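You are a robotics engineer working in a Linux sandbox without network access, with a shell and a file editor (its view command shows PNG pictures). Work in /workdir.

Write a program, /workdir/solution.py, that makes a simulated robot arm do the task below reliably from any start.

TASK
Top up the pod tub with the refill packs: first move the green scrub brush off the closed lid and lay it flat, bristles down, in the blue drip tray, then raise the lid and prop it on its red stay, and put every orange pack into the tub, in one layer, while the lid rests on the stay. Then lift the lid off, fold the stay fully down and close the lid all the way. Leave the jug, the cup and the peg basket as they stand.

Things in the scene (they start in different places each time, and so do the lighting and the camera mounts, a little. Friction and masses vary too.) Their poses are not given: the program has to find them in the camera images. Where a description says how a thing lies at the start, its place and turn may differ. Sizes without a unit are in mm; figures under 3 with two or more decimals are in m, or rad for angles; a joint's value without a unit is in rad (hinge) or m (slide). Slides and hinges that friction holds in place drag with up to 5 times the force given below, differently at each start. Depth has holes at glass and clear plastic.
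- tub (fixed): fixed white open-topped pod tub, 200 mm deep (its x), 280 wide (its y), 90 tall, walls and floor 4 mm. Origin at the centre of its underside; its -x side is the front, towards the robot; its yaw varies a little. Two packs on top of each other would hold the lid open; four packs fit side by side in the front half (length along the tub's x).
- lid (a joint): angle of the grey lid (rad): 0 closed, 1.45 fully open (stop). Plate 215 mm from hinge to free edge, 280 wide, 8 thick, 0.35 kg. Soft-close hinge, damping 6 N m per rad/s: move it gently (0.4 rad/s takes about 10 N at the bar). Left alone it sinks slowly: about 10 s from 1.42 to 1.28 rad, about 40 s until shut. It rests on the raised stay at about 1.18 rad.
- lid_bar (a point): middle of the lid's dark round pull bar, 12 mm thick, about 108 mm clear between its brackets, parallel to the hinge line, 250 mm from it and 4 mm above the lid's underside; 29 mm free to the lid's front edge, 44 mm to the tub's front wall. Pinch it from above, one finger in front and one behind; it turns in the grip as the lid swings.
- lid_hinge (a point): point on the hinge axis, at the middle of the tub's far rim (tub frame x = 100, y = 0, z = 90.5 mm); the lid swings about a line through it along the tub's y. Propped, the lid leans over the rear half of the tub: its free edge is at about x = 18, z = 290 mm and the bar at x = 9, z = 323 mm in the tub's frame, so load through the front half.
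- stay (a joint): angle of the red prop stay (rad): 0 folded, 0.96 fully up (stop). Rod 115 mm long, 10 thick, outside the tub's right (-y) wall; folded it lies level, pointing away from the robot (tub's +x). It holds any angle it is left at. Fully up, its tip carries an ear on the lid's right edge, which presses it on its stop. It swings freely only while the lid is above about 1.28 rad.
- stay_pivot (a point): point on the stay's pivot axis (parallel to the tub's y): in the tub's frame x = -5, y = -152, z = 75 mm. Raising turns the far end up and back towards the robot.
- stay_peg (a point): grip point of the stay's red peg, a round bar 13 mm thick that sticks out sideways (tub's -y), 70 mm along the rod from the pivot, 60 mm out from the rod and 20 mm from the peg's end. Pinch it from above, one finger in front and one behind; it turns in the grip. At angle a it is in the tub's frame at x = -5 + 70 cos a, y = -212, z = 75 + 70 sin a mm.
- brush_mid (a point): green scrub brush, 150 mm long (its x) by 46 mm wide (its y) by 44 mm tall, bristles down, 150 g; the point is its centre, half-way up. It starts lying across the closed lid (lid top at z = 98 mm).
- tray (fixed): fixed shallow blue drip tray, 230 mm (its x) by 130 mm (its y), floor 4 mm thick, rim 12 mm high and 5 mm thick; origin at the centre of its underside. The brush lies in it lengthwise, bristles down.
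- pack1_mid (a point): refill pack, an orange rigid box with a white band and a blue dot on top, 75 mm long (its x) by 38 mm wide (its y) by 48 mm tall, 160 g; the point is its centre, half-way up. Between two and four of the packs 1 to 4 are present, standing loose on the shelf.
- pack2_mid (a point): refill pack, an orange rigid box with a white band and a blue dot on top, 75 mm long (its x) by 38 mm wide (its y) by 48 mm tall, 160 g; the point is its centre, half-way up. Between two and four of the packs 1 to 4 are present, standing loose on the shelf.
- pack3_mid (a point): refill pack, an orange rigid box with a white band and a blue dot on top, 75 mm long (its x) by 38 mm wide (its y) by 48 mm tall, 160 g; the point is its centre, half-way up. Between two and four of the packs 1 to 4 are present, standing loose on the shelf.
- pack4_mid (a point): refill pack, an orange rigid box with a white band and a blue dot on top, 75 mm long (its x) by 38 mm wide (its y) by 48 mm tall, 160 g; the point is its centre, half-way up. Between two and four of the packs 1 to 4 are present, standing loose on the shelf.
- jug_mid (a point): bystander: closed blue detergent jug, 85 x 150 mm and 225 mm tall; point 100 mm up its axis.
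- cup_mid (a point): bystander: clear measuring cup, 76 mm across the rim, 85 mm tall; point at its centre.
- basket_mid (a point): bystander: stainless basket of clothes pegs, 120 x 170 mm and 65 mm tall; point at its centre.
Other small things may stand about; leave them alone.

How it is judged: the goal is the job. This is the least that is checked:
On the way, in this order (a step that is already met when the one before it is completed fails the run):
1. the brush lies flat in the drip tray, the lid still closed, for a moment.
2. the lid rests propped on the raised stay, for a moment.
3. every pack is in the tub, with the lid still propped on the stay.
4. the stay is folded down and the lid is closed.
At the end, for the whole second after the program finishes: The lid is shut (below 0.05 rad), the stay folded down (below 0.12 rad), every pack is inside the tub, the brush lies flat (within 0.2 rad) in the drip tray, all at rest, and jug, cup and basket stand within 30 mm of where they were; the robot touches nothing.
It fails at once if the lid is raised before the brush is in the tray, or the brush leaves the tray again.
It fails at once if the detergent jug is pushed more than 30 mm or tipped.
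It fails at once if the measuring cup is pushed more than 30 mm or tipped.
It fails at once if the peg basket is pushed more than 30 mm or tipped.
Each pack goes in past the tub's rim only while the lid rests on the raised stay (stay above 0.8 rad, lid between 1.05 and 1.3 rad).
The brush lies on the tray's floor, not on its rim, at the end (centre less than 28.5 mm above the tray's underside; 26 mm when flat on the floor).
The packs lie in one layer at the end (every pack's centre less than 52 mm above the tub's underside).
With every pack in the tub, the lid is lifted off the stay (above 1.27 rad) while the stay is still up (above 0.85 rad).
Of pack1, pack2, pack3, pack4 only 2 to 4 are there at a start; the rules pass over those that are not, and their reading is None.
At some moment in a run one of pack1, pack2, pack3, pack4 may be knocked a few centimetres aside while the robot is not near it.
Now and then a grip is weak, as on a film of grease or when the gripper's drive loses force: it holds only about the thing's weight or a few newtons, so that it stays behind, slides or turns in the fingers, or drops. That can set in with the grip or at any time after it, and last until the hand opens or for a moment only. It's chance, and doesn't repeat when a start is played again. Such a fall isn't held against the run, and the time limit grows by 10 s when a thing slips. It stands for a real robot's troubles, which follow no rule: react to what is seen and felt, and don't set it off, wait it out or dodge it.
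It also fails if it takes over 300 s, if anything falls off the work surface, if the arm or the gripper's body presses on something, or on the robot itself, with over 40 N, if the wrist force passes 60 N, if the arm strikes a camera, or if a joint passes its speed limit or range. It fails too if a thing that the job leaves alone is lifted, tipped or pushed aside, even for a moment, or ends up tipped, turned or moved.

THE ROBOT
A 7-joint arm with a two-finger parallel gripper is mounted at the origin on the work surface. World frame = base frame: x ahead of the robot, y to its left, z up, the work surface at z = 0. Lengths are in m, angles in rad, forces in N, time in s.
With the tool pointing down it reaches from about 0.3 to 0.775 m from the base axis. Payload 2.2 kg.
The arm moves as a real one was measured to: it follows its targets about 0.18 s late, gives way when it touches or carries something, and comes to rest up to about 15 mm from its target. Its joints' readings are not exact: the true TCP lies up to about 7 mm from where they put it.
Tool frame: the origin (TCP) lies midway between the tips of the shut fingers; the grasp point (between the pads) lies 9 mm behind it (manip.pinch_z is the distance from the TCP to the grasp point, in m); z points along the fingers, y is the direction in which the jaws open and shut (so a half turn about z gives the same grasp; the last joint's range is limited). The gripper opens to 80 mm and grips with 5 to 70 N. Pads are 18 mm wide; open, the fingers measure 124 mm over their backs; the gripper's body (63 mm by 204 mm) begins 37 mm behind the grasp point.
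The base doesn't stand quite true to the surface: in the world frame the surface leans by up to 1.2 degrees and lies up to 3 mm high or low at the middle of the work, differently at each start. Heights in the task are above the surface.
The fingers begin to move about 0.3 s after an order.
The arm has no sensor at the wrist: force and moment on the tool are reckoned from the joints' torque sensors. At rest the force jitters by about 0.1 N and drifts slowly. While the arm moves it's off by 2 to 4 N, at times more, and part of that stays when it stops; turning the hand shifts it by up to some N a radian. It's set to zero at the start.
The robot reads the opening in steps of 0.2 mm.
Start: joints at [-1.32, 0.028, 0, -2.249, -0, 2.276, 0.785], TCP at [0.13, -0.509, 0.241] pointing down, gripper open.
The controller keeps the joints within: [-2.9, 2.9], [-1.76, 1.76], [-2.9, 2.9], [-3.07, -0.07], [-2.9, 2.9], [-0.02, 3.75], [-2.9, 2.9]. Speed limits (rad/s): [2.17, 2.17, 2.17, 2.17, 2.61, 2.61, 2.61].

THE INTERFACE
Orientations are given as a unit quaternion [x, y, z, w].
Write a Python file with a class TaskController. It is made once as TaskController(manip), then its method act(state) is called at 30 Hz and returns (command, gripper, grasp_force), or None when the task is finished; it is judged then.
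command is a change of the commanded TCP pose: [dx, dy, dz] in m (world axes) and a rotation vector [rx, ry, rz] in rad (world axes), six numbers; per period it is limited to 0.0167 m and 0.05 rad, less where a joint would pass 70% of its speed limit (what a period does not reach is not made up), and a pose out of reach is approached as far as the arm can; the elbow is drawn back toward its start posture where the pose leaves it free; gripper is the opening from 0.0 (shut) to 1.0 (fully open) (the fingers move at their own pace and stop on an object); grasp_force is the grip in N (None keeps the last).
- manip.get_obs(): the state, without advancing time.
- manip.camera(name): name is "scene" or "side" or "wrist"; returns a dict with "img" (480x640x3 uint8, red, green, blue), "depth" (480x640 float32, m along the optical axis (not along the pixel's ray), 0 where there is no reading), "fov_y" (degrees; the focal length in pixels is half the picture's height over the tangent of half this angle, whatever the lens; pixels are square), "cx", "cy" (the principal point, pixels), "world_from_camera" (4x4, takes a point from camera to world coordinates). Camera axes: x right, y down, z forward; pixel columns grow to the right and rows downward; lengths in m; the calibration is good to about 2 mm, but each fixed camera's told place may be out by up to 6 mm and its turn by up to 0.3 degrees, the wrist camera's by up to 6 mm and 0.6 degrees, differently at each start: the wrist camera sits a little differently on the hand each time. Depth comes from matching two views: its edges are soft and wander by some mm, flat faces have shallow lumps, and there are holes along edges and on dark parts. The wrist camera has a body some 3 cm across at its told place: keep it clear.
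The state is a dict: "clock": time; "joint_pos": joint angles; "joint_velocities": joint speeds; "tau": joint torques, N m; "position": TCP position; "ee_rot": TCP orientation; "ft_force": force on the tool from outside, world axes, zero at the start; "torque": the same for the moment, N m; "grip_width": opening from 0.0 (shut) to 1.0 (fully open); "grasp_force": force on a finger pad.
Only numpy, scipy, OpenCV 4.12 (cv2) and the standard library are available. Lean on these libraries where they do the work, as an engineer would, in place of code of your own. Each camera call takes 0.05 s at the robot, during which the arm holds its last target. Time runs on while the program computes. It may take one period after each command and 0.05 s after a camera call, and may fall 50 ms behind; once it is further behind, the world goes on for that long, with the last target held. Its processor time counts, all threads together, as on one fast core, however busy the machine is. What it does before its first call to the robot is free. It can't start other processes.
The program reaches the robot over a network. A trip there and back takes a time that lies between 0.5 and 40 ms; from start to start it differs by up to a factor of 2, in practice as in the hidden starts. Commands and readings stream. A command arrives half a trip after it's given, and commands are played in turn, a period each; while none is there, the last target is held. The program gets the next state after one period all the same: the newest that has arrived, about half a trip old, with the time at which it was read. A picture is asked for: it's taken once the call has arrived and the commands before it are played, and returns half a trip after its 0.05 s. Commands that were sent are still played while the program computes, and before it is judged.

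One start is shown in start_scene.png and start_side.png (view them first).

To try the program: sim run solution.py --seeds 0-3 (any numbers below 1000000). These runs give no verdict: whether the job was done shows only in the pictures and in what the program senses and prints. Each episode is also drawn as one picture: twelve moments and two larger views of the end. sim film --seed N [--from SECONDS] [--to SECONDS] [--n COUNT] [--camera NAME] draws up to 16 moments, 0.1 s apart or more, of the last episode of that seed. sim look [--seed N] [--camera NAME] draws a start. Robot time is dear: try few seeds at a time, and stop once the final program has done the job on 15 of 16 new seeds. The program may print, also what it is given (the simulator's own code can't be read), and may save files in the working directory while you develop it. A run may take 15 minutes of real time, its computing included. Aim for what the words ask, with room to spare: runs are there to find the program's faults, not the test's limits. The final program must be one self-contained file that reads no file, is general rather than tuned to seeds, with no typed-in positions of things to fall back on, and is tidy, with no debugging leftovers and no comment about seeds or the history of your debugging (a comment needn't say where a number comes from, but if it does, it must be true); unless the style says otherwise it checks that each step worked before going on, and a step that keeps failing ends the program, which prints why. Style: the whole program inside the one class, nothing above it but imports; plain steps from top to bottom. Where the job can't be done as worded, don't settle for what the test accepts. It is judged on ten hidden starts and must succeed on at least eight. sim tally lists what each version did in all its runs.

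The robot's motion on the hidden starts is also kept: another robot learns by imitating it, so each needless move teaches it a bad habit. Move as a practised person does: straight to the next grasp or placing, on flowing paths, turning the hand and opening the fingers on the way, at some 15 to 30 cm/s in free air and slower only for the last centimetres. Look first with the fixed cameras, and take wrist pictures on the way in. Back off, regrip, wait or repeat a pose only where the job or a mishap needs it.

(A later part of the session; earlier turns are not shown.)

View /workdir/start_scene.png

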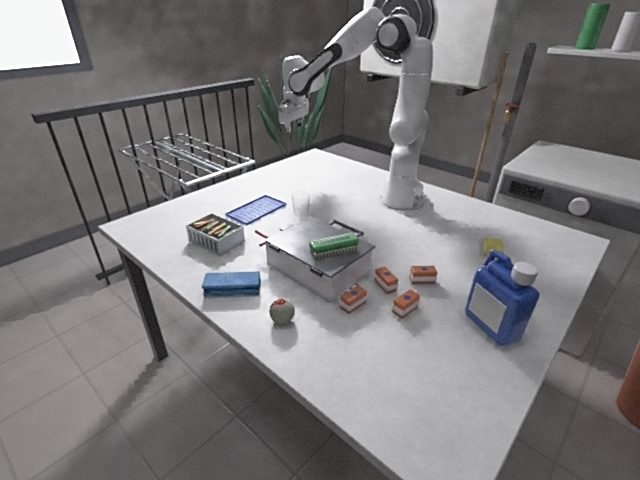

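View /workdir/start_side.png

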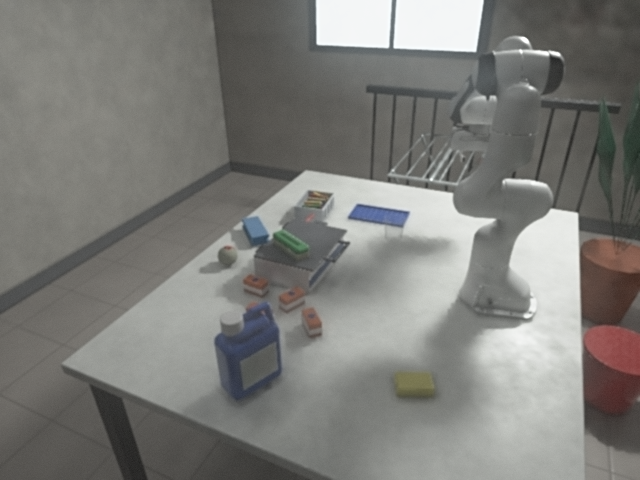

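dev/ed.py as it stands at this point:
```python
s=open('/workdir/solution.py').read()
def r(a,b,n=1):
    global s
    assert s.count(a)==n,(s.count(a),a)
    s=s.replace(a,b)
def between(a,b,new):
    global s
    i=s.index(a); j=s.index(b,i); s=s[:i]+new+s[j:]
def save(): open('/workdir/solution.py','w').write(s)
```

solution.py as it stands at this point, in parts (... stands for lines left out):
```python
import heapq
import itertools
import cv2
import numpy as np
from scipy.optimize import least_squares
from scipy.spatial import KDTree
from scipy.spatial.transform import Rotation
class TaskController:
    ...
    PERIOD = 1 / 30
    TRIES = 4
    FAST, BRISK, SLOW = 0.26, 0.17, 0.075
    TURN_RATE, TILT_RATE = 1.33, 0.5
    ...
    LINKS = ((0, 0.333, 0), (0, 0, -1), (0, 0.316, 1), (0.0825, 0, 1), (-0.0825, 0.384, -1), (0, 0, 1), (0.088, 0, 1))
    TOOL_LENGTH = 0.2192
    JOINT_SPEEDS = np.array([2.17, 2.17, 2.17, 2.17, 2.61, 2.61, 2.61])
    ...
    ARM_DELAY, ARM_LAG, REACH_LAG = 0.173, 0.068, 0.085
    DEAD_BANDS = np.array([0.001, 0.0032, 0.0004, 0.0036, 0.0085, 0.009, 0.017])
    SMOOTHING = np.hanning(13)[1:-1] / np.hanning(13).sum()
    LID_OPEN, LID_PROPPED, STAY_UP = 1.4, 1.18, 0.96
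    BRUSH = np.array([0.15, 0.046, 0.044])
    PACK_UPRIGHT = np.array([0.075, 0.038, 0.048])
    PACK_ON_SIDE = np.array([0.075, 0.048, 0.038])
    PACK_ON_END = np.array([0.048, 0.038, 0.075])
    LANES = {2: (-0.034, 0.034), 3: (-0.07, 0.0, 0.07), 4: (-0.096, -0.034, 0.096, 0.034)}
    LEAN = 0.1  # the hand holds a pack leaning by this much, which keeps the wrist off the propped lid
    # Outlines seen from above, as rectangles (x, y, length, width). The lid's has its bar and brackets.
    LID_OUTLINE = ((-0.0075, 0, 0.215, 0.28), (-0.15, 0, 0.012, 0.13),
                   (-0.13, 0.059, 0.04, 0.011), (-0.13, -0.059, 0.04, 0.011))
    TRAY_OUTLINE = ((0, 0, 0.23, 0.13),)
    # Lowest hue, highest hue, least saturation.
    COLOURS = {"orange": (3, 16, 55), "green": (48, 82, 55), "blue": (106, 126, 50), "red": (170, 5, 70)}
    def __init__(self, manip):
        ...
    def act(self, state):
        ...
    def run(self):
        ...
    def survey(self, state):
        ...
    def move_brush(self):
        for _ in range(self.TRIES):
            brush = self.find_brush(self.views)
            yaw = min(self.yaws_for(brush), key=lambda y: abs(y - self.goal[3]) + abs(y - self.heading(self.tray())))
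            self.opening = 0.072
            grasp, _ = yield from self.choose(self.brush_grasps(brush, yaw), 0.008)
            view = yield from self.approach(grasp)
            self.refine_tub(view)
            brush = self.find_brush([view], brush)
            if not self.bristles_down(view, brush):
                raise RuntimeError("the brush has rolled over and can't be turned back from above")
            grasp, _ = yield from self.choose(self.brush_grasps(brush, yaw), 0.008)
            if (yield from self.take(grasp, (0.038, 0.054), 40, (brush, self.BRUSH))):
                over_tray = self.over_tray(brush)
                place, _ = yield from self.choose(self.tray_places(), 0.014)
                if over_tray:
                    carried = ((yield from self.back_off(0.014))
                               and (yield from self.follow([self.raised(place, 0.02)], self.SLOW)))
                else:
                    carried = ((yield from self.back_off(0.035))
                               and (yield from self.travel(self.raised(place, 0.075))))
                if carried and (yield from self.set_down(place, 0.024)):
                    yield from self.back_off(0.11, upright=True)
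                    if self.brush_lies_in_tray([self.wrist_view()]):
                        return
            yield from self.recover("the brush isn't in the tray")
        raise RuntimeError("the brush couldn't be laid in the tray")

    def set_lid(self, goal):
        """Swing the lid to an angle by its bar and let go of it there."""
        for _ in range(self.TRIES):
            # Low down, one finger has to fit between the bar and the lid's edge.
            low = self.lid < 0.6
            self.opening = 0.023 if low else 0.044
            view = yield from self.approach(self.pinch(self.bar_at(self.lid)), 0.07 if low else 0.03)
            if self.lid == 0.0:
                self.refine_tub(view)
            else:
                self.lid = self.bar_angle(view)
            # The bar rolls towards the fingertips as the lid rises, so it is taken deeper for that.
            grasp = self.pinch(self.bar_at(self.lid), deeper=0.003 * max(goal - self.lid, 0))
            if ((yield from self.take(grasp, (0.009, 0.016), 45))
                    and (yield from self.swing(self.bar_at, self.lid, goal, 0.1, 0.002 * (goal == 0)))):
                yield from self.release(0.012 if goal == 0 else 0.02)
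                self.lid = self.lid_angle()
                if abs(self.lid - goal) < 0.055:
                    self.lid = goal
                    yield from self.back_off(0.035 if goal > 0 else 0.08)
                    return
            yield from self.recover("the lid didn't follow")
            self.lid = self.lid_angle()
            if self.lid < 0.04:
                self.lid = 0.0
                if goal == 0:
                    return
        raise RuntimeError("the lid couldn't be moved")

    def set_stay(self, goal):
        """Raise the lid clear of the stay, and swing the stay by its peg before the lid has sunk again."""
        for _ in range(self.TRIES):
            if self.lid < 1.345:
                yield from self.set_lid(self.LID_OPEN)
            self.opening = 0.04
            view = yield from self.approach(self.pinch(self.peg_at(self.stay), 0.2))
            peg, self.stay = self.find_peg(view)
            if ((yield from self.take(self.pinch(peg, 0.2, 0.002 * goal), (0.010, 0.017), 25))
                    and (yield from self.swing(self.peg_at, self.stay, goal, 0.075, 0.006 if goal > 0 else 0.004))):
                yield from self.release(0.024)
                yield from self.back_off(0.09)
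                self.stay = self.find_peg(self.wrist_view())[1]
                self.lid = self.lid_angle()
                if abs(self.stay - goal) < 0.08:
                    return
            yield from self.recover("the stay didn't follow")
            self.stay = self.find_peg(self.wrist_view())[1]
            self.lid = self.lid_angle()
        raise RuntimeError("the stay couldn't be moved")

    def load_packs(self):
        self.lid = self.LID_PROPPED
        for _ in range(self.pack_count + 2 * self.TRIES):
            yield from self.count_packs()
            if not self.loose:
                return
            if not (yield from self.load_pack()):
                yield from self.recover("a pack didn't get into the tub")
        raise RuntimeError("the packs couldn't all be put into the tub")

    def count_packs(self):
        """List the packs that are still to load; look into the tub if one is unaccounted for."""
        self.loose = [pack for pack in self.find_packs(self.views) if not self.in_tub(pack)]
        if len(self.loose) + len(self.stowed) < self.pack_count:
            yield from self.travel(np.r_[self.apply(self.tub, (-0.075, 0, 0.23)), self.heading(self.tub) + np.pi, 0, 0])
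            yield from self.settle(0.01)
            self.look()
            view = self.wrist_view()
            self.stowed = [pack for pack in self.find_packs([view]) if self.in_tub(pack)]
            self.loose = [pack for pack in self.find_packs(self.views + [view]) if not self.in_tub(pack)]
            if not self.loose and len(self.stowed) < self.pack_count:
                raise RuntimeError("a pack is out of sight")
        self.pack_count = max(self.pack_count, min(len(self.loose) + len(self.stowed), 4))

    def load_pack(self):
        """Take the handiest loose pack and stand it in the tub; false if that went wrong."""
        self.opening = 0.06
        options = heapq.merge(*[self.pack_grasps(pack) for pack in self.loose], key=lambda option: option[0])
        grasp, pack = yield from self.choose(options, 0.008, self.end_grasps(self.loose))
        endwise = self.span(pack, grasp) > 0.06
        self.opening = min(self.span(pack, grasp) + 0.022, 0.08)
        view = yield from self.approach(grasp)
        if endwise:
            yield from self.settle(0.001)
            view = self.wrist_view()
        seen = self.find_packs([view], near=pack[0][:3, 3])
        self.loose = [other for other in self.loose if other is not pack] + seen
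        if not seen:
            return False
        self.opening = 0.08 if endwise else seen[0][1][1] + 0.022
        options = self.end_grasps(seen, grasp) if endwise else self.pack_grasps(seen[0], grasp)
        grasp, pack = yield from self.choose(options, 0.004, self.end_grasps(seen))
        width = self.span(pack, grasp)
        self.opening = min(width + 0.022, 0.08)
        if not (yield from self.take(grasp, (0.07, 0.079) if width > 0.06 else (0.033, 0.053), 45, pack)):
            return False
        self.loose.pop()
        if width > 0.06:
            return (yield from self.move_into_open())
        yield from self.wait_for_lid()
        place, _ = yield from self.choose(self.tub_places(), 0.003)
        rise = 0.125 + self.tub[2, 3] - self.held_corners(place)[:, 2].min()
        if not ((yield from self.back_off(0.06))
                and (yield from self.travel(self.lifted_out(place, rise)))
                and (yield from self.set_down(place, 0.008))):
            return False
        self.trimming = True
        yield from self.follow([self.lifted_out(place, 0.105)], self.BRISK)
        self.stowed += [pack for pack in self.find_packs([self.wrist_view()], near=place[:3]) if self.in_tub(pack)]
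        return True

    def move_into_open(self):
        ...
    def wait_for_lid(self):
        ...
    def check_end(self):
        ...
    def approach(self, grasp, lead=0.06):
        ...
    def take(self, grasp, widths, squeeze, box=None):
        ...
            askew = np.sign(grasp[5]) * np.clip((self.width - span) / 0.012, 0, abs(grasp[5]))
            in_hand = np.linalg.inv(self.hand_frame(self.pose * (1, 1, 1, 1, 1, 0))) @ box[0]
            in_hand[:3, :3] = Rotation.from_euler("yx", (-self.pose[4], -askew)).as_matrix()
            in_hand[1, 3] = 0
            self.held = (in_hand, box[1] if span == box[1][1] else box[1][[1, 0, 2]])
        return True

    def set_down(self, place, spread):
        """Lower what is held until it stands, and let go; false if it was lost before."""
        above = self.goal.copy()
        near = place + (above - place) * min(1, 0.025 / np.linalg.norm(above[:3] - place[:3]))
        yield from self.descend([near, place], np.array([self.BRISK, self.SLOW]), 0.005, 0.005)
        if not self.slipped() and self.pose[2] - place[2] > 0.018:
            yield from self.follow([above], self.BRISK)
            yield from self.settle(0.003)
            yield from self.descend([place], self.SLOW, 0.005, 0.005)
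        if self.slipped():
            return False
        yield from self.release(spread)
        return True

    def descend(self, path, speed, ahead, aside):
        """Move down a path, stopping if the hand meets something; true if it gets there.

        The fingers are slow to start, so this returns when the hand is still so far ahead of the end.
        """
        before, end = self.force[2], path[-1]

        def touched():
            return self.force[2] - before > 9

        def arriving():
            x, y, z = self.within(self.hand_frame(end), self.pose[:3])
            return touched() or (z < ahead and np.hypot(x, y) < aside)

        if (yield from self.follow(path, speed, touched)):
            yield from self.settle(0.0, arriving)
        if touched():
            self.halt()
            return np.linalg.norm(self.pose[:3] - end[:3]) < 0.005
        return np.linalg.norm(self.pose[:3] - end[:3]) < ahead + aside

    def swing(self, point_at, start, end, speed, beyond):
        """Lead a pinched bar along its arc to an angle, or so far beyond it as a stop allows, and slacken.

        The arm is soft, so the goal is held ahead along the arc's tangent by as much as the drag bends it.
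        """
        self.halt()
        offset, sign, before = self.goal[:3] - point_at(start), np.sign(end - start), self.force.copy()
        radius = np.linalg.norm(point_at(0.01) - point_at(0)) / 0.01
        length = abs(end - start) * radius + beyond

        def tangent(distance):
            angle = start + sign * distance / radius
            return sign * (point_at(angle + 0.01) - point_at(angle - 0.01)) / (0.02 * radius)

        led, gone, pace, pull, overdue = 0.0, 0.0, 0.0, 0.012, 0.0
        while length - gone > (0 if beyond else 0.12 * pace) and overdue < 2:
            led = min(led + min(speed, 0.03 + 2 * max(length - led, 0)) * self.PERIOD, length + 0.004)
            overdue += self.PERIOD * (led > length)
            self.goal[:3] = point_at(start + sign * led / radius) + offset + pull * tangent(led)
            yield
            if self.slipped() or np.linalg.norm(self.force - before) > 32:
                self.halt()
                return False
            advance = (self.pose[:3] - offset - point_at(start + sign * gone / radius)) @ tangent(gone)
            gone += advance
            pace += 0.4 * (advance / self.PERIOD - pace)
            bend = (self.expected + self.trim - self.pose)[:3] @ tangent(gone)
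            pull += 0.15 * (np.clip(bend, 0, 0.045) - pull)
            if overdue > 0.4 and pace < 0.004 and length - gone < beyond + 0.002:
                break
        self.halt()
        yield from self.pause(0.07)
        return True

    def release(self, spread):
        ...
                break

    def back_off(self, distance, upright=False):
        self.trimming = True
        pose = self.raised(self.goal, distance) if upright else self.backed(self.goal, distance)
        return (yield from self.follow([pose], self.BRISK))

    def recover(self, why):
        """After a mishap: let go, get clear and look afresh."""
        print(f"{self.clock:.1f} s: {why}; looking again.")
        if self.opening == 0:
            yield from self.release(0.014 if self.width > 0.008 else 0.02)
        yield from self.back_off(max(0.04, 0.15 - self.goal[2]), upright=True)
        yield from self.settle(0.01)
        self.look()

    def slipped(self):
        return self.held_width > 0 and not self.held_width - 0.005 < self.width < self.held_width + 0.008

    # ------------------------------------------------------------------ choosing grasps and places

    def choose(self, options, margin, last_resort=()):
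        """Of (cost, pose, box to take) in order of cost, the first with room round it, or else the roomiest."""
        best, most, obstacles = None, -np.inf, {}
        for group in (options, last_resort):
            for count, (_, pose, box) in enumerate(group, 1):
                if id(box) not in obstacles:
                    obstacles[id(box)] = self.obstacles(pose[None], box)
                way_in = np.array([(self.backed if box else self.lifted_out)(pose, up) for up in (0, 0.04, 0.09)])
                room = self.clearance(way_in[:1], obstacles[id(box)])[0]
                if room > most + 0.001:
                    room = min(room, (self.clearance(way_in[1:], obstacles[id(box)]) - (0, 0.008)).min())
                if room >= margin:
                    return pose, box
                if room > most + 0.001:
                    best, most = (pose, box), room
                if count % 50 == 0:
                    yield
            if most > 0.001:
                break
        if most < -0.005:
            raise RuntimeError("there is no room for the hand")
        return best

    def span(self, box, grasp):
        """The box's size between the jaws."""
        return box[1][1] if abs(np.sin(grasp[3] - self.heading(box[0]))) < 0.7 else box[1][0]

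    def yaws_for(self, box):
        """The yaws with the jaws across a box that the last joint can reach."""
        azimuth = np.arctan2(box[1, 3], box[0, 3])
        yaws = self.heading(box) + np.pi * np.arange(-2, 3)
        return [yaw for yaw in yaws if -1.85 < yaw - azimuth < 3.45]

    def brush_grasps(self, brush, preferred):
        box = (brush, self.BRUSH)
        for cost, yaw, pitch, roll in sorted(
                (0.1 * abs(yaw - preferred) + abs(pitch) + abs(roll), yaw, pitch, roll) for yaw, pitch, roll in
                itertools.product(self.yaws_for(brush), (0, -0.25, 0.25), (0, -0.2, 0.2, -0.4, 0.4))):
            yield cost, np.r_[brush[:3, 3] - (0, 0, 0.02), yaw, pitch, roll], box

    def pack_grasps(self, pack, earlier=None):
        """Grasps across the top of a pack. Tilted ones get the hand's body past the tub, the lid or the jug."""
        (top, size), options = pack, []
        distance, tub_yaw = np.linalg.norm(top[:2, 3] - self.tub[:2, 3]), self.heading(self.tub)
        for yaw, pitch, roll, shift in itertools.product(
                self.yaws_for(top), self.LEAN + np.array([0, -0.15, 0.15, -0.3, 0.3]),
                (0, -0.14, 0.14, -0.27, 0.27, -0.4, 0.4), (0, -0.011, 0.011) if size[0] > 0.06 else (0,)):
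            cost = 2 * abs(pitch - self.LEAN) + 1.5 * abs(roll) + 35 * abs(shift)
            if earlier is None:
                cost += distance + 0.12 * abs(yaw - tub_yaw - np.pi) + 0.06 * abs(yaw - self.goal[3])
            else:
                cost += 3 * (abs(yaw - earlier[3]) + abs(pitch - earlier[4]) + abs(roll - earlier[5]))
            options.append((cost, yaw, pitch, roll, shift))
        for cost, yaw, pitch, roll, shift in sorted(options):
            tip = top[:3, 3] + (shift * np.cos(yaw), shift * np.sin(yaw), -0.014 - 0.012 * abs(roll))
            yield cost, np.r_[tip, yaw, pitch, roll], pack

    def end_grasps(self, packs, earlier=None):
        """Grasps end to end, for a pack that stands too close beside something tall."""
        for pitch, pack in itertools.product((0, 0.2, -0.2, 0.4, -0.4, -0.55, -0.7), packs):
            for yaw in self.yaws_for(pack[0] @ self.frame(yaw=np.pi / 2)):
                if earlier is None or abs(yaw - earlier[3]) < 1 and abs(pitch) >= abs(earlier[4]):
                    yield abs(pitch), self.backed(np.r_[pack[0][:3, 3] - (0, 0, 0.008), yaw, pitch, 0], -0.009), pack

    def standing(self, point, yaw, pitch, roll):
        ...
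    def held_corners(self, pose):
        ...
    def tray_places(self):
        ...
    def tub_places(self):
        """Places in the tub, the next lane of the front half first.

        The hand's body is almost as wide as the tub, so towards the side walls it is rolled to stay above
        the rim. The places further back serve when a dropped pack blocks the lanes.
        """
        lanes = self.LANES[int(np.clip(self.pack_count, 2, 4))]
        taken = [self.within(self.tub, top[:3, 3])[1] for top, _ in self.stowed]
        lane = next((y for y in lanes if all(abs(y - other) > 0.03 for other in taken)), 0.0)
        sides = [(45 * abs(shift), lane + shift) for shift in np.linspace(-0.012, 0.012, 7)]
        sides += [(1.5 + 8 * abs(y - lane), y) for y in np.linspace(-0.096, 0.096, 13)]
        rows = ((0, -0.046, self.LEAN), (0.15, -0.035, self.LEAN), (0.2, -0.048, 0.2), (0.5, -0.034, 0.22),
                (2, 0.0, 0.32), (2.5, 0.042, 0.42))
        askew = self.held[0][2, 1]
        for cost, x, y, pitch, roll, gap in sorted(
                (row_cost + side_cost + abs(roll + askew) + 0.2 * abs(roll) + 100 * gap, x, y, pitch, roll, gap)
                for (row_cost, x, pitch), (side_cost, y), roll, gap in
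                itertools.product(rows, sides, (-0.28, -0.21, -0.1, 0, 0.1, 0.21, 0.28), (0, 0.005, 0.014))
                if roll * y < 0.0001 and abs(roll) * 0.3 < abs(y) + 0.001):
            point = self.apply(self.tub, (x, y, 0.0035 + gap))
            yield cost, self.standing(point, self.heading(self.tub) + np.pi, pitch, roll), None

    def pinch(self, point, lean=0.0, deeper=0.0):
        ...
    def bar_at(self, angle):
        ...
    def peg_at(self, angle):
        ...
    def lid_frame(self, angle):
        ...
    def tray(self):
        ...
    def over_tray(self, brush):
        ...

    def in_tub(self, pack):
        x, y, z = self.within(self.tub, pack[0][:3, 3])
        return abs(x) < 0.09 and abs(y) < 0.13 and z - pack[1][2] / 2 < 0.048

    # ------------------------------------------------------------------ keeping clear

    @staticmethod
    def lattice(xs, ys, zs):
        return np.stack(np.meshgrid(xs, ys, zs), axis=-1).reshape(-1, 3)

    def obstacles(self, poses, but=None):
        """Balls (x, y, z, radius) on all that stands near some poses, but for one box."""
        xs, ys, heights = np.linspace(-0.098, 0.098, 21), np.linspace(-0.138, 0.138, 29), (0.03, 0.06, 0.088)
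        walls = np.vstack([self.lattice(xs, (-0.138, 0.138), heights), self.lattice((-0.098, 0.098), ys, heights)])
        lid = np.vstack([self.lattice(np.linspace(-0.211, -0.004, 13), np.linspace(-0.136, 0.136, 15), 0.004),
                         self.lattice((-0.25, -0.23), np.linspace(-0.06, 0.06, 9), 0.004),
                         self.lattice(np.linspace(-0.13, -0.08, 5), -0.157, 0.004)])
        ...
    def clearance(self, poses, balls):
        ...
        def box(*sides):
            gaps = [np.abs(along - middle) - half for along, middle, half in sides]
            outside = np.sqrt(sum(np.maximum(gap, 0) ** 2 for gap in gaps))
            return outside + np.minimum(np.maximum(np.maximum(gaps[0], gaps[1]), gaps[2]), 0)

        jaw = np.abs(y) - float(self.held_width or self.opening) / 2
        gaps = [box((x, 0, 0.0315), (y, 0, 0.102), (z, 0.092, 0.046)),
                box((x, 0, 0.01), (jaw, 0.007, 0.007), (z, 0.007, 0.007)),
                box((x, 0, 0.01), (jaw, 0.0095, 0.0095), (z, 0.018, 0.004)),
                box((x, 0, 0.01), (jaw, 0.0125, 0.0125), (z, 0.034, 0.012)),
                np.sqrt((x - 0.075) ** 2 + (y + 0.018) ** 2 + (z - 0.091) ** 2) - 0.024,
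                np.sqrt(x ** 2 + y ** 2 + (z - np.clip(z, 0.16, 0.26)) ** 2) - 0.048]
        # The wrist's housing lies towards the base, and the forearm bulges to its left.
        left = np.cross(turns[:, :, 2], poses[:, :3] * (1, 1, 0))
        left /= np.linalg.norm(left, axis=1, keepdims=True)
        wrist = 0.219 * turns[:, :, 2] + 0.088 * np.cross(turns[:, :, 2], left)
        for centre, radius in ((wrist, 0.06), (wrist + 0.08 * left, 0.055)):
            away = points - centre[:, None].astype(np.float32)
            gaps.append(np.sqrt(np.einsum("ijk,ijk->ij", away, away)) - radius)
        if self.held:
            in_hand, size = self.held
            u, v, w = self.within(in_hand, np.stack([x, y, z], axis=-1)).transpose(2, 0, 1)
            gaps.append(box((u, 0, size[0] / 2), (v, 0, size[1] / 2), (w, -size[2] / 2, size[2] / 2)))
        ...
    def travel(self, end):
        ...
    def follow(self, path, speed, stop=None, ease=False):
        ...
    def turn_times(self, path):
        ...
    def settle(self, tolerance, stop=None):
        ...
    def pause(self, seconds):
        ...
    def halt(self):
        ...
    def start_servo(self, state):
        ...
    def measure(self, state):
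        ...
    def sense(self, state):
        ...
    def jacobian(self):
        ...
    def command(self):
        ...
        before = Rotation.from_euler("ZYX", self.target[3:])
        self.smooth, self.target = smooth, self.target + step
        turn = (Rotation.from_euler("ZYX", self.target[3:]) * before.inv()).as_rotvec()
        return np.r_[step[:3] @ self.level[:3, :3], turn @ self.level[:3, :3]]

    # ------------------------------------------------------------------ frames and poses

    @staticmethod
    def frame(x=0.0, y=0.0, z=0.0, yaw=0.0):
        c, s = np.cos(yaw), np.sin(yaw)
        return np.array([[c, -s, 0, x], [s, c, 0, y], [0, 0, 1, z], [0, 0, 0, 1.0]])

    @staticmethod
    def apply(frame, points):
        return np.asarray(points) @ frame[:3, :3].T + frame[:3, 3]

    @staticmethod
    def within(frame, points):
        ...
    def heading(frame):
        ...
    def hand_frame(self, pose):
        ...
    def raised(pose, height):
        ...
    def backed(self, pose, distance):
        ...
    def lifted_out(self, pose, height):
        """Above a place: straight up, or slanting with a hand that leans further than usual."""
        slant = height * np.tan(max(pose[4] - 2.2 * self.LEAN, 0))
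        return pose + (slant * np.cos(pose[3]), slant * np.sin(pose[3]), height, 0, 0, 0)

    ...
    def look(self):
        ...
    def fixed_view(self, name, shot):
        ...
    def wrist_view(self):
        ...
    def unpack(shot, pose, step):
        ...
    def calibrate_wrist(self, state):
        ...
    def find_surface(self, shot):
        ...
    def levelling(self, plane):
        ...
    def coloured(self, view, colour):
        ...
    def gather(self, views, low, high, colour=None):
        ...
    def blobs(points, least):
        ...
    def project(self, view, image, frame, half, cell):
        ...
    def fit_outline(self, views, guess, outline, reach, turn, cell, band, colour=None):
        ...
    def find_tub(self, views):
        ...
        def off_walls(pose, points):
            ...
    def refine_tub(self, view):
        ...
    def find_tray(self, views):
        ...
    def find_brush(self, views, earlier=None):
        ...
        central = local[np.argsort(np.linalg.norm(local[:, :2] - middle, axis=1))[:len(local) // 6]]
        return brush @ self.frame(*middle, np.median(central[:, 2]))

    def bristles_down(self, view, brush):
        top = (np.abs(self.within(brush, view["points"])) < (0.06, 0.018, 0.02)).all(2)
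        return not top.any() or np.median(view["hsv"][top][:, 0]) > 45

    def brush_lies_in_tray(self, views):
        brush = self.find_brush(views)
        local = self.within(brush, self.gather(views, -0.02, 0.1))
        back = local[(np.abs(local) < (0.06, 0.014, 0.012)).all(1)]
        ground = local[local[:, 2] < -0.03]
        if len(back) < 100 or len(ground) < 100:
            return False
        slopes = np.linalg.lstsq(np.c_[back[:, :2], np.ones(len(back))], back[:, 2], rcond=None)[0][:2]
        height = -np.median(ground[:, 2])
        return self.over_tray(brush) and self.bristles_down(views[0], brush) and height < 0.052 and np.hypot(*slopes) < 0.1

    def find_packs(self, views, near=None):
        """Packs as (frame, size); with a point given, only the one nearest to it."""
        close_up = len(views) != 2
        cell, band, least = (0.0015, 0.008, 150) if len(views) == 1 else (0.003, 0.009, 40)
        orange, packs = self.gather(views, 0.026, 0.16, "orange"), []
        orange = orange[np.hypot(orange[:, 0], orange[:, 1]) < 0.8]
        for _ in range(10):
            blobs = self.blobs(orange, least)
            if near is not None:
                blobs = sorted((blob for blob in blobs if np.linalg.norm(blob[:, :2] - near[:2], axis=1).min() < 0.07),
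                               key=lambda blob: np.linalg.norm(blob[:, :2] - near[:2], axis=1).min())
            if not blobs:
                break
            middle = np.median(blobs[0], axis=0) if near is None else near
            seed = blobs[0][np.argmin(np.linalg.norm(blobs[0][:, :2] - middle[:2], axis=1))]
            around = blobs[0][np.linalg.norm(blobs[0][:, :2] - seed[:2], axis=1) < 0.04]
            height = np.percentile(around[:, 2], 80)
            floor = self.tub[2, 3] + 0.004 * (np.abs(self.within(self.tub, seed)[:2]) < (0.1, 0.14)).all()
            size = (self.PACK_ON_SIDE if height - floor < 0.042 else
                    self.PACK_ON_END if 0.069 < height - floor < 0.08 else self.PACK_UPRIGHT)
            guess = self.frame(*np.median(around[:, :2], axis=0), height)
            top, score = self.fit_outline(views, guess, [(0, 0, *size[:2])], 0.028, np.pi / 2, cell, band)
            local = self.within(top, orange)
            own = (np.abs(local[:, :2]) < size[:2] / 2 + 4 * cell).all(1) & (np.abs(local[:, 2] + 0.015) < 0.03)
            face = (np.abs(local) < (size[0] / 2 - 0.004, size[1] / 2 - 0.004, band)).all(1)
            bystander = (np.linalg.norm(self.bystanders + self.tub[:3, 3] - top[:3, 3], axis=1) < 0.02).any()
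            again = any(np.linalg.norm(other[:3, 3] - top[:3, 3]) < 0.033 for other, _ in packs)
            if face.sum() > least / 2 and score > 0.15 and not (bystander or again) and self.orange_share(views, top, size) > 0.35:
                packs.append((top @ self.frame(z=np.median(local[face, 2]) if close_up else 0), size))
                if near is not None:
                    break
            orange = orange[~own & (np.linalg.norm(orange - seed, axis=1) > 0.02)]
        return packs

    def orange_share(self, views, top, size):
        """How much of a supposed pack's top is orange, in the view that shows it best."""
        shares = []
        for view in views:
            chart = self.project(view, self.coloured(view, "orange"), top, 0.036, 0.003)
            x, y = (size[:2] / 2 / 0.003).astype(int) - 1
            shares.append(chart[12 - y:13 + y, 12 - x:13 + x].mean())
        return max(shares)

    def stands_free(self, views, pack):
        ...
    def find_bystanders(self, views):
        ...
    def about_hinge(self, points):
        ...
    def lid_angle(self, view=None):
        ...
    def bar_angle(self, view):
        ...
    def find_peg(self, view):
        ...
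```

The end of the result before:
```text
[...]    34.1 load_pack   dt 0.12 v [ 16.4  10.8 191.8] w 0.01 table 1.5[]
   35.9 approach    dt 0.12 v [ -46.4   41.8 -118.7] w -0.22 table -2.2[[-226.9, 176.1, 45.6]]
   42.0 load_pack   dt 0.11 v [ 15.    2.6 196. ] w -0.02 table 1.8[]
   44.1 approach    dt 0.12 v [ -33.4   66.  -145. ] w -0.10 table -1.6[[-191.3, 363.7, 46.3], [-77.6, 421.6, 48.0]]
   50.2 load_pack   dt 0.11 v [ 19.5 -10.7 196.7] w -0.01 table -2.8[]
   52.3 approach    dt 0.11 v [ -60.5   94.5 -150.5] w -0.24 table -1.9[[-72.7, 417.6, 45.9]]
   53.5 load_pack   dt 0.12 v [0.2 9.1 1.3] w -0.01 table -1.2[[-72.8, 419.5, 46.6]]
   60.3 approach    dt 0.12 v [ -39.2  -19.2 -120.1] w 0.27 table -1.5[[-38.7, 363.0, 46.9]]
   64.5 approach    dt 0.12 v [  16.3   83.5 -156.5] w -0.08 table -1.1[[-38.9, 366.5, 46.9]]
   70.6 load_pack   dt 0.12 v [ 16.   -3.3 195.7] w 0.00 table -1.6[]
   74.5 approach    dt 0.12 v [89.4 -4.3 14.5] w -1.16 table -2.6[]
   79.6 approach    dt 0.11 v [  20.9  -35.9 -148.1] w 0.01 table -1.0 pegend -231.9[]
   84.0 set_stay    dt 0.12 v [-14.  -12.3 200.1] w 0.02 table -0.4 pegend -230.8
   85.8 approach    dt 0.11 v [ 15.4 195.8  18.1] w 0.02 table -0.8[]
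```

```bash
cd /workdir/dev; python3 - <<'E'
from ed import *
r("LEAN = 0.1 ","LEAN = 0.115 ")
r("""            grasp, _ = yield from self.choose(self.brush_grasps(brush, yaw), 0.008)
            if (yield""","""            if self.brush_lies_in_tray(view, brush):
                yield from self.back_off(0.07, upright=True)
                return
            grasp, _ = yield from self.choose(self.brush_grasps(brush, yaw), 0.008)
            if (yield""")
r("""                    if self.brush_lies_in_tray([self.wrist_view()]):
""","""                    view = self.wrist_view()
                    if self.brush_lies_in_tray(view, self.find_brush([view])):
""")
r("""self.recover("the brush isn't in the tray")""","""self.recover("the brush isn't in the tray", 0.07)""")
r("""self.recover("the stay didn't follow")""","""self.recover("the stay didn't follow", 0.04)""")
r("""self.recover("a pack didn't get into the tub")""","""self.recover("a pack didn't get into the tub", 0.05)""")
r("""    def brush_lies_in_tray(self, views):
        brush = self.find_brush(views)
        local = self.within(brush, self.gather(views, -0.02, 0.1))
""","""    def brush_lies_in_tray(self, view, brush):
        local = self.within(brush, self.gather([view], -0.02, 0.1))
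""")
r("self.bristles_down(views[0], brush)","self.bristles_down(view, brush)")
between("    def set_lid(","    def set_stay",'''    def set_lid(self, goal):
        """Swing the lid to an angle by its bar and let go of it there."""
        for _ in range(self.TRIES):
            untouched, coming = self.lid == 0, self.sunk(self.lid, 1.5)
            # Low down, one finger has to fit between the bar and the lid's edge.
            self.opening = np.interp(coming, (0.25, 0.7), (0.023, 0.044))
            view = yield from self.approach(self.pinch(self.bar_at(coming)), 0.07 if untouched else 0.03)
            if untouched:
                self.refine_tub(view)
            else:
                self.lid = self.sunk(self.bar_angle(view), 1.4)
            # The bar rolls towards the fingertips as the lid rises, so it is taken deeper for that.
            grasp = self.pinch(self.bar_at(self.lid), deeper=0.003 * max(goal - self.lid, 0))
            if ((yield from self.take(grasp, (0.009, 0.016), 45))
                    and (yield from self.swing(self.bar_at, self.lid, goal or -0.01, 0.1))):
                yield from self.release(0.02 if goal else 0.012)
                self.lid = self.lid_angle()
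                if abs(self.lid - goal) < 0.055:
                    yield from self.back_off(0.035 if goal else 0.08)
                    return
            yield from self.recover("the lid didn't follow", np.interp(self.pose[2], (0.15, 0.24), (0.023, 0.04)))
            self.lid = self.lid_angle()
            if self.lid < 0.05:
                self.lid = 0.0
                if goal == 0:
                    return
        raise RuntimeError("the lid couldn't be moved")

    def sunk(self, angle, seconds):
        """Where the lid will be after sinking for so long."""
        if self.stay > 0.85 and angle < 1.23:
            return angle
        return max(angle - 0.065 * np.cos(angle) * seconds, 0.0)

''')
r("def swing(self, point_at, start, end, speed, beyond):","def swing(self, point_at, start, end, speed, beyond=0.0):")
between("    def recover(","    def slipped",'''    def recover(self, why, opening):
        """After a mishap: let go, get clear and look afresh."""
        print(f"{self.clock:.1f} s: {why}; looking again.")
        if self.opening == 0:
            self.trimming, self.opening = False, opening
            self.held, self.held_width = None, 0.0
            yield from self.pause(0.35 + (opening - self.width) / 0.12)
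        yield from self.back_off(max(0.04, 0.15 - self.goal[2]), upright=True)
        yield from self.settle(0.01)
        self.look()

''')
r("""        if not seen:
            return False
""","""        if not seen or self.in_tub(seen[0]):
            return False
""")
r("""        self.stowed += [pack for pack in self.find_packs([self.wrist_view()], near=place[:3]) if self.in_tub(pack)]
""","""        for pack in self.find_packs([self.wrist_view()], near=place[:3]):
            if self.in_tub(pack) and not self.listed(pack[0], self.stowed):
                self.stowed.append(pack)
""")
r("""            again = any(np.linalg.norm(other[:3, 3] - top[:3, 3]) < 0.033 for other, _ in packs)
            if face.sum() > least / 2 and score > 0.15 and not (bystander or again) and self.orange_share(views, top, size) > 0.35:
""","""            if (face.sum() > least / 2 and score > 0.12 and not bystander and not self.listed(top, packs)
                    and self.orange_share(views, top, size) > 0.35):
""")
r("    def orange_share(",'''    @staticmethod
    def listed(top, packs):
        return any(np.linalg.norm(other[:3, 3] - top[:3, 3]) < 0.033 for other, _ in packs)

    def orange_share(''')
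between("    def set_down(","    def descend",'''    def set_down(self, place, spread):
        """Lower what is held until it stands, and let go; false if it was lost or can't get down."""
        above = self.goal.copy()
        near = place + (above - place) * min(1, 0.025 / np.linalg.norm(above[:3] - place[:3]))
        yield from self.descend([near, place], np.array([self.BRISK, self.SLOW]), 0.005, 0.005)
        if not self.slipped() and self.pose[2] - place[2] > 0.02:
            # Caught on a rim: try a little further from the wrist camera's side, which faces the tub's front.
            aside = -0.012 * np.array([np.cos(place[3]), np.sin(place[3]), 0, 0, 0, 0])
            yield from self.follow([self.raised(self.goal, 0.02) + aside], self.SLOW)
            yield from self.settle(0.003)
            yield from self.descend([place + aside], self.SLOW, 0.005, 0.005)
        if self.slipped() or self.pose[2] - place[2] > 0.03:
            return False
        yield from self.release(spread)
        return True

''')
r("for up in (0, 0.04, 0.09)])","for up in (0, 0.03, 0.06, 0.09)])")
r("- (0, 0.008)).min())","- (0, 0, 0.008)).min())")
r("box((u, 0, size[0] / 2), (v","box((u, 0, size[0] / 2 + 0.007), (v")
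r("""        rows = ((0, -0.046, self.LEAN), (0.15, -0.035, self.LEAN), (0.2, -0.048, 0.2), (0.5, -0.034, 0.22),
                (2, 0.0, 0.32), (2.5, 0.042, 0.42))""","""        rows = ((0, -0.043, self.LEAN), (0.15, -0.035, self.LEAN), (0.25, -0.04, 0.17), (0.5, -0.028, 0.22),
                (2, 0.0, 0.32), (2.5, 0.042, 0.42))""")
r("2.2 * self.LEAN","0.22")
r("""    def yaws_for(self, box):""","""    def yaws_for(self, box, stretch=False):""")
r("""        return [yaw for yaw in yaws if -1.85 < yaw - azimuth < 3.45]""","""        return [yaw for yaw in yaws if -1.7 - 0.25 * stretch < yaw - azimuth < 3.25 + 0.3 * stretch]""")
r("itertools.product(self.yaws_for(brush), (0","itertools.product(self.yaws_for(brush, True), (0")
r("self.yaws_for(top), self.LEAN","self.yaws_for(top, earlier is not None), self.LEAN")
r("self.frame(yaw=np.pi / 2)):","self.frame(yaw=np.pi / 2), earlier is not None):")
r("0.12 * abs(yaw - tub_yaw - np.pi) + 0.06 * abs(yaw - self.goal[3])","0.1 * abs(yaw - tub_yaw - np.pi) + 0.09 * abs(yaw - self.goal[3])")
save()
E
cat > inj.py <<'E'

Base2=TaskController
class TaskController(Base2):
    def act(s,st):
        r=super().act(st)
        if r is None: return r
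        if not hasattr(s,'done'): s.done=set(); s.until=0
        p=s.T(s.pose); w=s.held_width
        for n,c in INJ(s,p,w).items():
            if c and n not in s.done: s.done.add(n); s.until=s.clock+.3; s.w0=s.width; s.say('INJECT',n,p)
        if s.clock<s.until: return r[0],min(1,(s.w0+.012)/.08),r[2]
        return r
def INJ(s,p,w):
    bar=.009<w<.012; peg=.012<w<.014; pack=.03<w<.044 and s.lid>1
    return dict(brush=s.lid==0 and w>.044 and p[1]<-200, baropen=bar and s.stay<.5 and not s.stowed and p[2]>150, peg=peg and not s.stowed and p[2]>75,
        packtub=pack and p[1]<90 and len(s.stowed)==1, packout=pack and not s.stowed and p[2]>60, barclose=bar and len(s.stowed)>0 and s.stay<.5 and p[2]<270)
E
OMP_NUM_THREADS=1 python3 t5.py $(seq 0 35) > log5; grep -E "FAIL|ENDW" log5; echo; grep -E "place" log5 | grep -v "gap -\?0 "; grep -c place log5;  grep place log5 | grep -v " 0.12 "
cd ..; cat solution.py dev/wrap.py dev/inj.py > dev/run.py; sim run dev/run.py --seeds 100,102
```

```text
   pack [-162.  539.   33.] [ 1.62 -0.55  0.  ] room 11.1 226ms ENDWISE   >  c10/10/66 L0.42/0.42 T1.6 19ms
   pack [-65. 421.  31.] [ 1.57 -0.55  0.  ] room 18.3 222ms ENDWISE   >  c10/10/74 L0.30/0.28 T1.3 30ms
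   pack [-161.  585.   28.] [3.96 0.   0.  ] room 11.4 211ms ENDWISE   >  c14/14/31 L0.51/0.51 T2.0 18ms
   pack [ 58. 241.  34.] [1.17 0.12 0.  ] room 11.0 5msFAIL there is no free way for the hand

      place [-43.  63.  44.] [ 3.06  0.12 -0.21] room 3.7 51ms gap 5   >  c19/16/16 L0.30/0.29 T1.1 22ms
      place [-43.  90.  41.] [ 3.04  0.12 -0.21] room 4.5 61ms gap 5   >  c32/17/17 L0.18/0.16 T0.7 29ms
      place [-43.  90.  41.] [ 3.19  0.12 -0.21] room 4.5 60ms gap 5   >  c47/17/17 L0.21/0.19 T0.8 30ms
      place [-43.  64.  43.] [ 3.1   0.12 -0.21] room 3.6 52ms gap 5   >  c60/16/16 L0.22/0.20 T0.9 34ms
111
      place [-42.  63.  43.] [ 3.04  0.17 -0.21] room 3.1 27ms gap 0   >  c58/23/23 L0.36/0.35 T2.8 28ms
      place [-42.  30.  35.] [3.1  0.17 0.  ] room 3.7 18ms gap -0   >  c44/24/24 L0.26/0.22 T1.7 44ms
      place [-32.  -0.  44.] [3.07 0.17 0.  ] room 13.7 11ms gap 0   >  c54/14/14 L0.28/0.26 T1.1 69ms
      place [-42.  63.  43.] [ 3.14  0.17 -0.21] room 3.1 28ms gap 0   >  c147/23/23 L0.37/0.37 T1.6 24ms
      place [-42.  63.  43.] [ 3.1   0.17 -0.21] room 3.1 27ms gap 0   >  c27/23/23 L0.37/0.36 T1.4 27ms
seed 100: ran (10.18 s, 0.07 s of it while the program computed)
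  peaks (forces smoothed over 0.04 s; joint_speed as a share of its limit): {'wrist_N': 2.46, 'joint_speed': 0.31}
  printed:
    3.7 tub moved [12.4 -8.   4.1] -0.024
    5.4 take True [-33.7  57.9 121.5] [-0.6  0.   0. ] err [ 1.4 -1.  -3.4] [ 0.001 -0.012 -0.011] w 45.6
    7.0 INJECT brush [ -54.8 -205.5  150.6]
    7.5 set False [ -70.  -391.1   25. ] [-0.12  0.    0.  ] err [  5.8  67.1 115.3] dF [-1.1  0.9  1.1]
    7.5 s: the brush isn't in the tray; looking again.
    Stopped at 8.7 s: the brush isn't in sight.
    file 6082_483
seed 102: ran (110.55 s, 0.18 s of it while the program computed)
  peaks (forces smoothed over 0.04 s; joint_speed as a share of its limit): {'wrist_N': 21.23, 'joint_speed': 0.7}
  printed:
    3.5 tub moved [15.6 -8.   1.8] -0.005
    5.2 take True [ 12.2  40.1 121.8] [0.49 0.   0.  ] err [ 1.5 -0.5 -1.4] [-0.001  0.004 -0.008] w 45.6
    6.7 INJECT brush [ -26.9 -204.6  140. ]
    7.2 set False [ -35.8 -261.8   31.7] [-0.11  0.    0.27] err [-2.4  1.  52. ] dF [-0.3 -0.7  2.3]
    7.2 s: the brush isn't in the tray; looking again.
    9.5 tub moved [0. 0. 0.] 0.000
    11.8 tub moved [-8.3  3.4 -0.2] 0.014
    13.3 take True [-150.     0.    81.5] [-1.6  0.   0. ] err [ 0.3  0.8 -0.2] [-0.012 -0.001  0.004] w 11.2
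    14.6 INJECT baropen [-139.    -0.4  152.3]
    15.1 swing False 0.000>1.40 [-114.    -1.6  206.5] trim [-1.  3.  0.] Fmax 18.6 end [-12.4   0.3  -8.4]
    15.1 s: the lid didn't follow; looking again.
    16.2   lid 0.506
    18.8 take False [-107.2    0.   219.2] [-1.6  0.   0. ] err [ 1.7 -0.1 -2.4] [ 0.002  0.002 -0.002] w 0.7
    18.8 s: the lid didn't follow; looking again.
    20.1   lid 0.281
    22.4 take True [-147.     0.   116.9] [-1.6  0.   0. ] err [-0.  -0.3 -1.2] [ 0.     0.001 -0.001] w 11.2
    25.9 swing True 0.141>1.40 [ 56.2  -5.  331.6] trim [ 1.  0. -0.] Fmax 18.5 end [-11.3  -3.1   4. ]
    26.3   lid 1.410
    28.4   peg [  61.3 -212.    76.5] 0.023
    30.0 take True [  63.4 -212.    66. ] [-1.6  0.   0.2] err [ 0.6 -0.7 -0.5] [-0.003  0.009  0.002] w 12.4
    30.7 INJECT peg [  63.4 -212.6   75.2]
    31.2 swing False 0.023>0.96 [  44.9 -215.3  119. ] trim [-6.  4.  1.] Fmax 16.2 end [ 4.1 -5.  -3.3]
    31.2 s: the stay didn't follow; looking again.
    32.4   peg [  49.2 -212.   114. ] 0.624
    32.4   lid 1.331
    36.2 take True [ 27.3   0.  320.5] [-1.6  0.   0. ] err [-1.8 -0.9  1.1] [-0.001 -0.009  0.003] w 11.2
    37.6 swing True 1.260>1.40 [ 57.9  -1.5 329.9] trim [ 8. -2. -4.] Fmax 9.7 end [-6.  -2.5 -4.6]
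    38.0   lid 1.407
    39.9   peg [  49.2 -212.   114.4] 0.629
    41.7 take True [  51.3 -212.   103.9] [-1.6  0.   0.2] err [ 0.9 -0.1  0.7] [-0.002  0.005  0.007] w 12.4
    43.1 swing True 0.629>0.96 [  33.3 -211.8  125.7] trim [-5.  4.  2.] Fmax 17.3 end [ 8.6  0.6 -6.6]
    44.0   peg [  31.4 -212.   132.5] 0.960
    44.0   lid 1.328
    47.6   packs [([31.7, 347.4, 47.0], 0.23, 0.048)] near [ 27.2 348.6  46.5]
    49.1 take True [ 31.7 347.4  33. ] [0.2  0.12 0.  ] err [ 2.3  0.9 -0.2] [-0.006 -0.002 -0.001] w 37.6
    49.1   lid 1.328
    49.1   lid 1.237
    49.9 INJECT packout [ 39.  350.4  65.5]
    50.3 s: a pack didn't get into the tub; looking again.
    52.5   packs [([-32.8, 331.6, 47.4], 1.26, 0.048)] near [-31.3 329.5  48.6]
    54.0 take True [-32.8 331.6  33.4] [1.23 0.12 0.  ] err [2.1 1.2 0.1] [-0.004  0.002 -0.006] w 37.6
    54.0   lid 1.190
    58.0 set True [-36.7 -88.9  40.8] [3.11 0.12 0.21] err [ 3.4 -0.6  1.1] dF [-0.7 -0.2  1.1]
    58.6   packs [([-32.9, -94.2, 51.4], -0.02, 0.048)] near [-36.7 -88.9  40.8]
    61.0   packs [([-142.6, 380.6, 47.1], -0.95, 0.048)] near [-140.4  377.5   47. ]
    62.5 take True [-142.6  380.6   33.1] [2.16 0.12 0.  ] err [1.5 1.7 0.2] [-0.011  0.003 -0.003] w 37.6
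    62.5   lid 1.187
    64.6 INJECT packtub [-70.8  82.9 181.8]
    65.0 set False [-35.5 -30.6  39.5] [3.11 0.12 0.1 ] err [-10.1  13.5 125.6] dF [1.3 0.1 1.2]
    65.0 s: a pack didn't get into the tub; looking again.
    69.5   packs [([-23.3, 459.6, 47.4], 0.44, 0.048)] near [-18.3 461.   47.5]
    71.1 take True [-23.3 459.6  31.7] [ 3.55  0.12 -0.14] err [2.3 0.9 0.2] [0.001 0.004 0.005] w 38.8
    71.1   lid 1.190
    74.5 set True [-39.1  90.2  41.6] [ 3.11  0.17 -0.28] err [4.  0.6 1.4] dF [-1.9  2.6  2.1]
    75.2   packs [([-36.0, 91.8, 50.5], 0.03, 0.048)] near [-39.1  90.2  41.6]
    77.5   packs [([-83.4, 227.9, 47.4], 0.79, 0.048)] near [-87.9 222.3  46.5]
    79.0 take True [-83.4 227.9  30.2] [ 0.76  0.12 -0.27] err [ 0.7  1.8 -0.2] [-0.015 -0.007  0.005] w 40.7
    79.0   lid 1.188
    83.5 set True [-44.9  41.8  50.5] [ 3.11  0.12 -0.1 ] err [ 4.4  0.1 -0.2] dF [0.8 0.9 1.7]
    84.1   packs [([-41.6, 38.8, 51.1], 0.08, 0.048)] near [-44.9  41.8  50.5]
    89.6 take True [  7.2  -0.  313.2] [-1.6  0.   0. ] err [ 1.4  1.3 -0.7] [-0.009  0.008 -0.001] w 11.2
    91.0 swing True 1.175>1.40 [ 59.2   0.4 327.4] trim [ 6. -2. -3.] Fmax 12.9 end [-9.1 -0.7  7.2]
    91.3   lid 1.419
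    93.2   peg [  31.1 -212.   132.8] 0.960
    94.8 take True [  32.9 -212.   124.2] [-1.6  0.   0.2] err [ 1.4 -0.2  0.6] [-0.002  0.007  0.007] w 12.4
    96.4 swing True 0.960>0.00 [  64.6 -212.2   63.4] trim [-4. -0.  0.] Fmax 18.7 end [-9.1  2.2  7.9]
    97.3   peg [  61.3 -212.    75.3] 0.004
    97.3   lid 1.346
    101.0 take True [ 30.8   0.  322. ] [-1.6  0.   0. ] err [-1.8 -1.1  1. ] [ 0.001 -0.011  0.003] w 11.2
    102.7 INJECT barclose [-69.5   1.  268.4]
    103.2 swing False 1.274>-0.01 [-107.5    1.3  225.4] trim [ 9. -6. -5.] Fmax 15.5 end [ 5.8 -0.5  6.3]
    103.2 s: the lid didn't follow; looking again.
    104.2   lid 0.508
    106.3 take True [-129.7    0.   180.5] [-1.6  0.   0. ] err [-0.5  0.1 -0.5] [-0.     0.002 -0.002] w 11.2
    107.8 swing True 0.390>-0.01 [-149.6    1.3   86.7] trim [ 3. -5. -1.] Fmax 14.4 end [-0.1  1.8  9.7]
    108.2   lid 0.009
    109.0   lid 0.006
    Done at 109.0 s: brush in the tray, 4 packs in the tub, stay folded, lid shut.
    file 6032_-619
seed 100 drawn, picture: /workdir/pics/film_49_100.png
seed 102 drawn, picture: /workdir/pics/film_49_102.png
2 run
```

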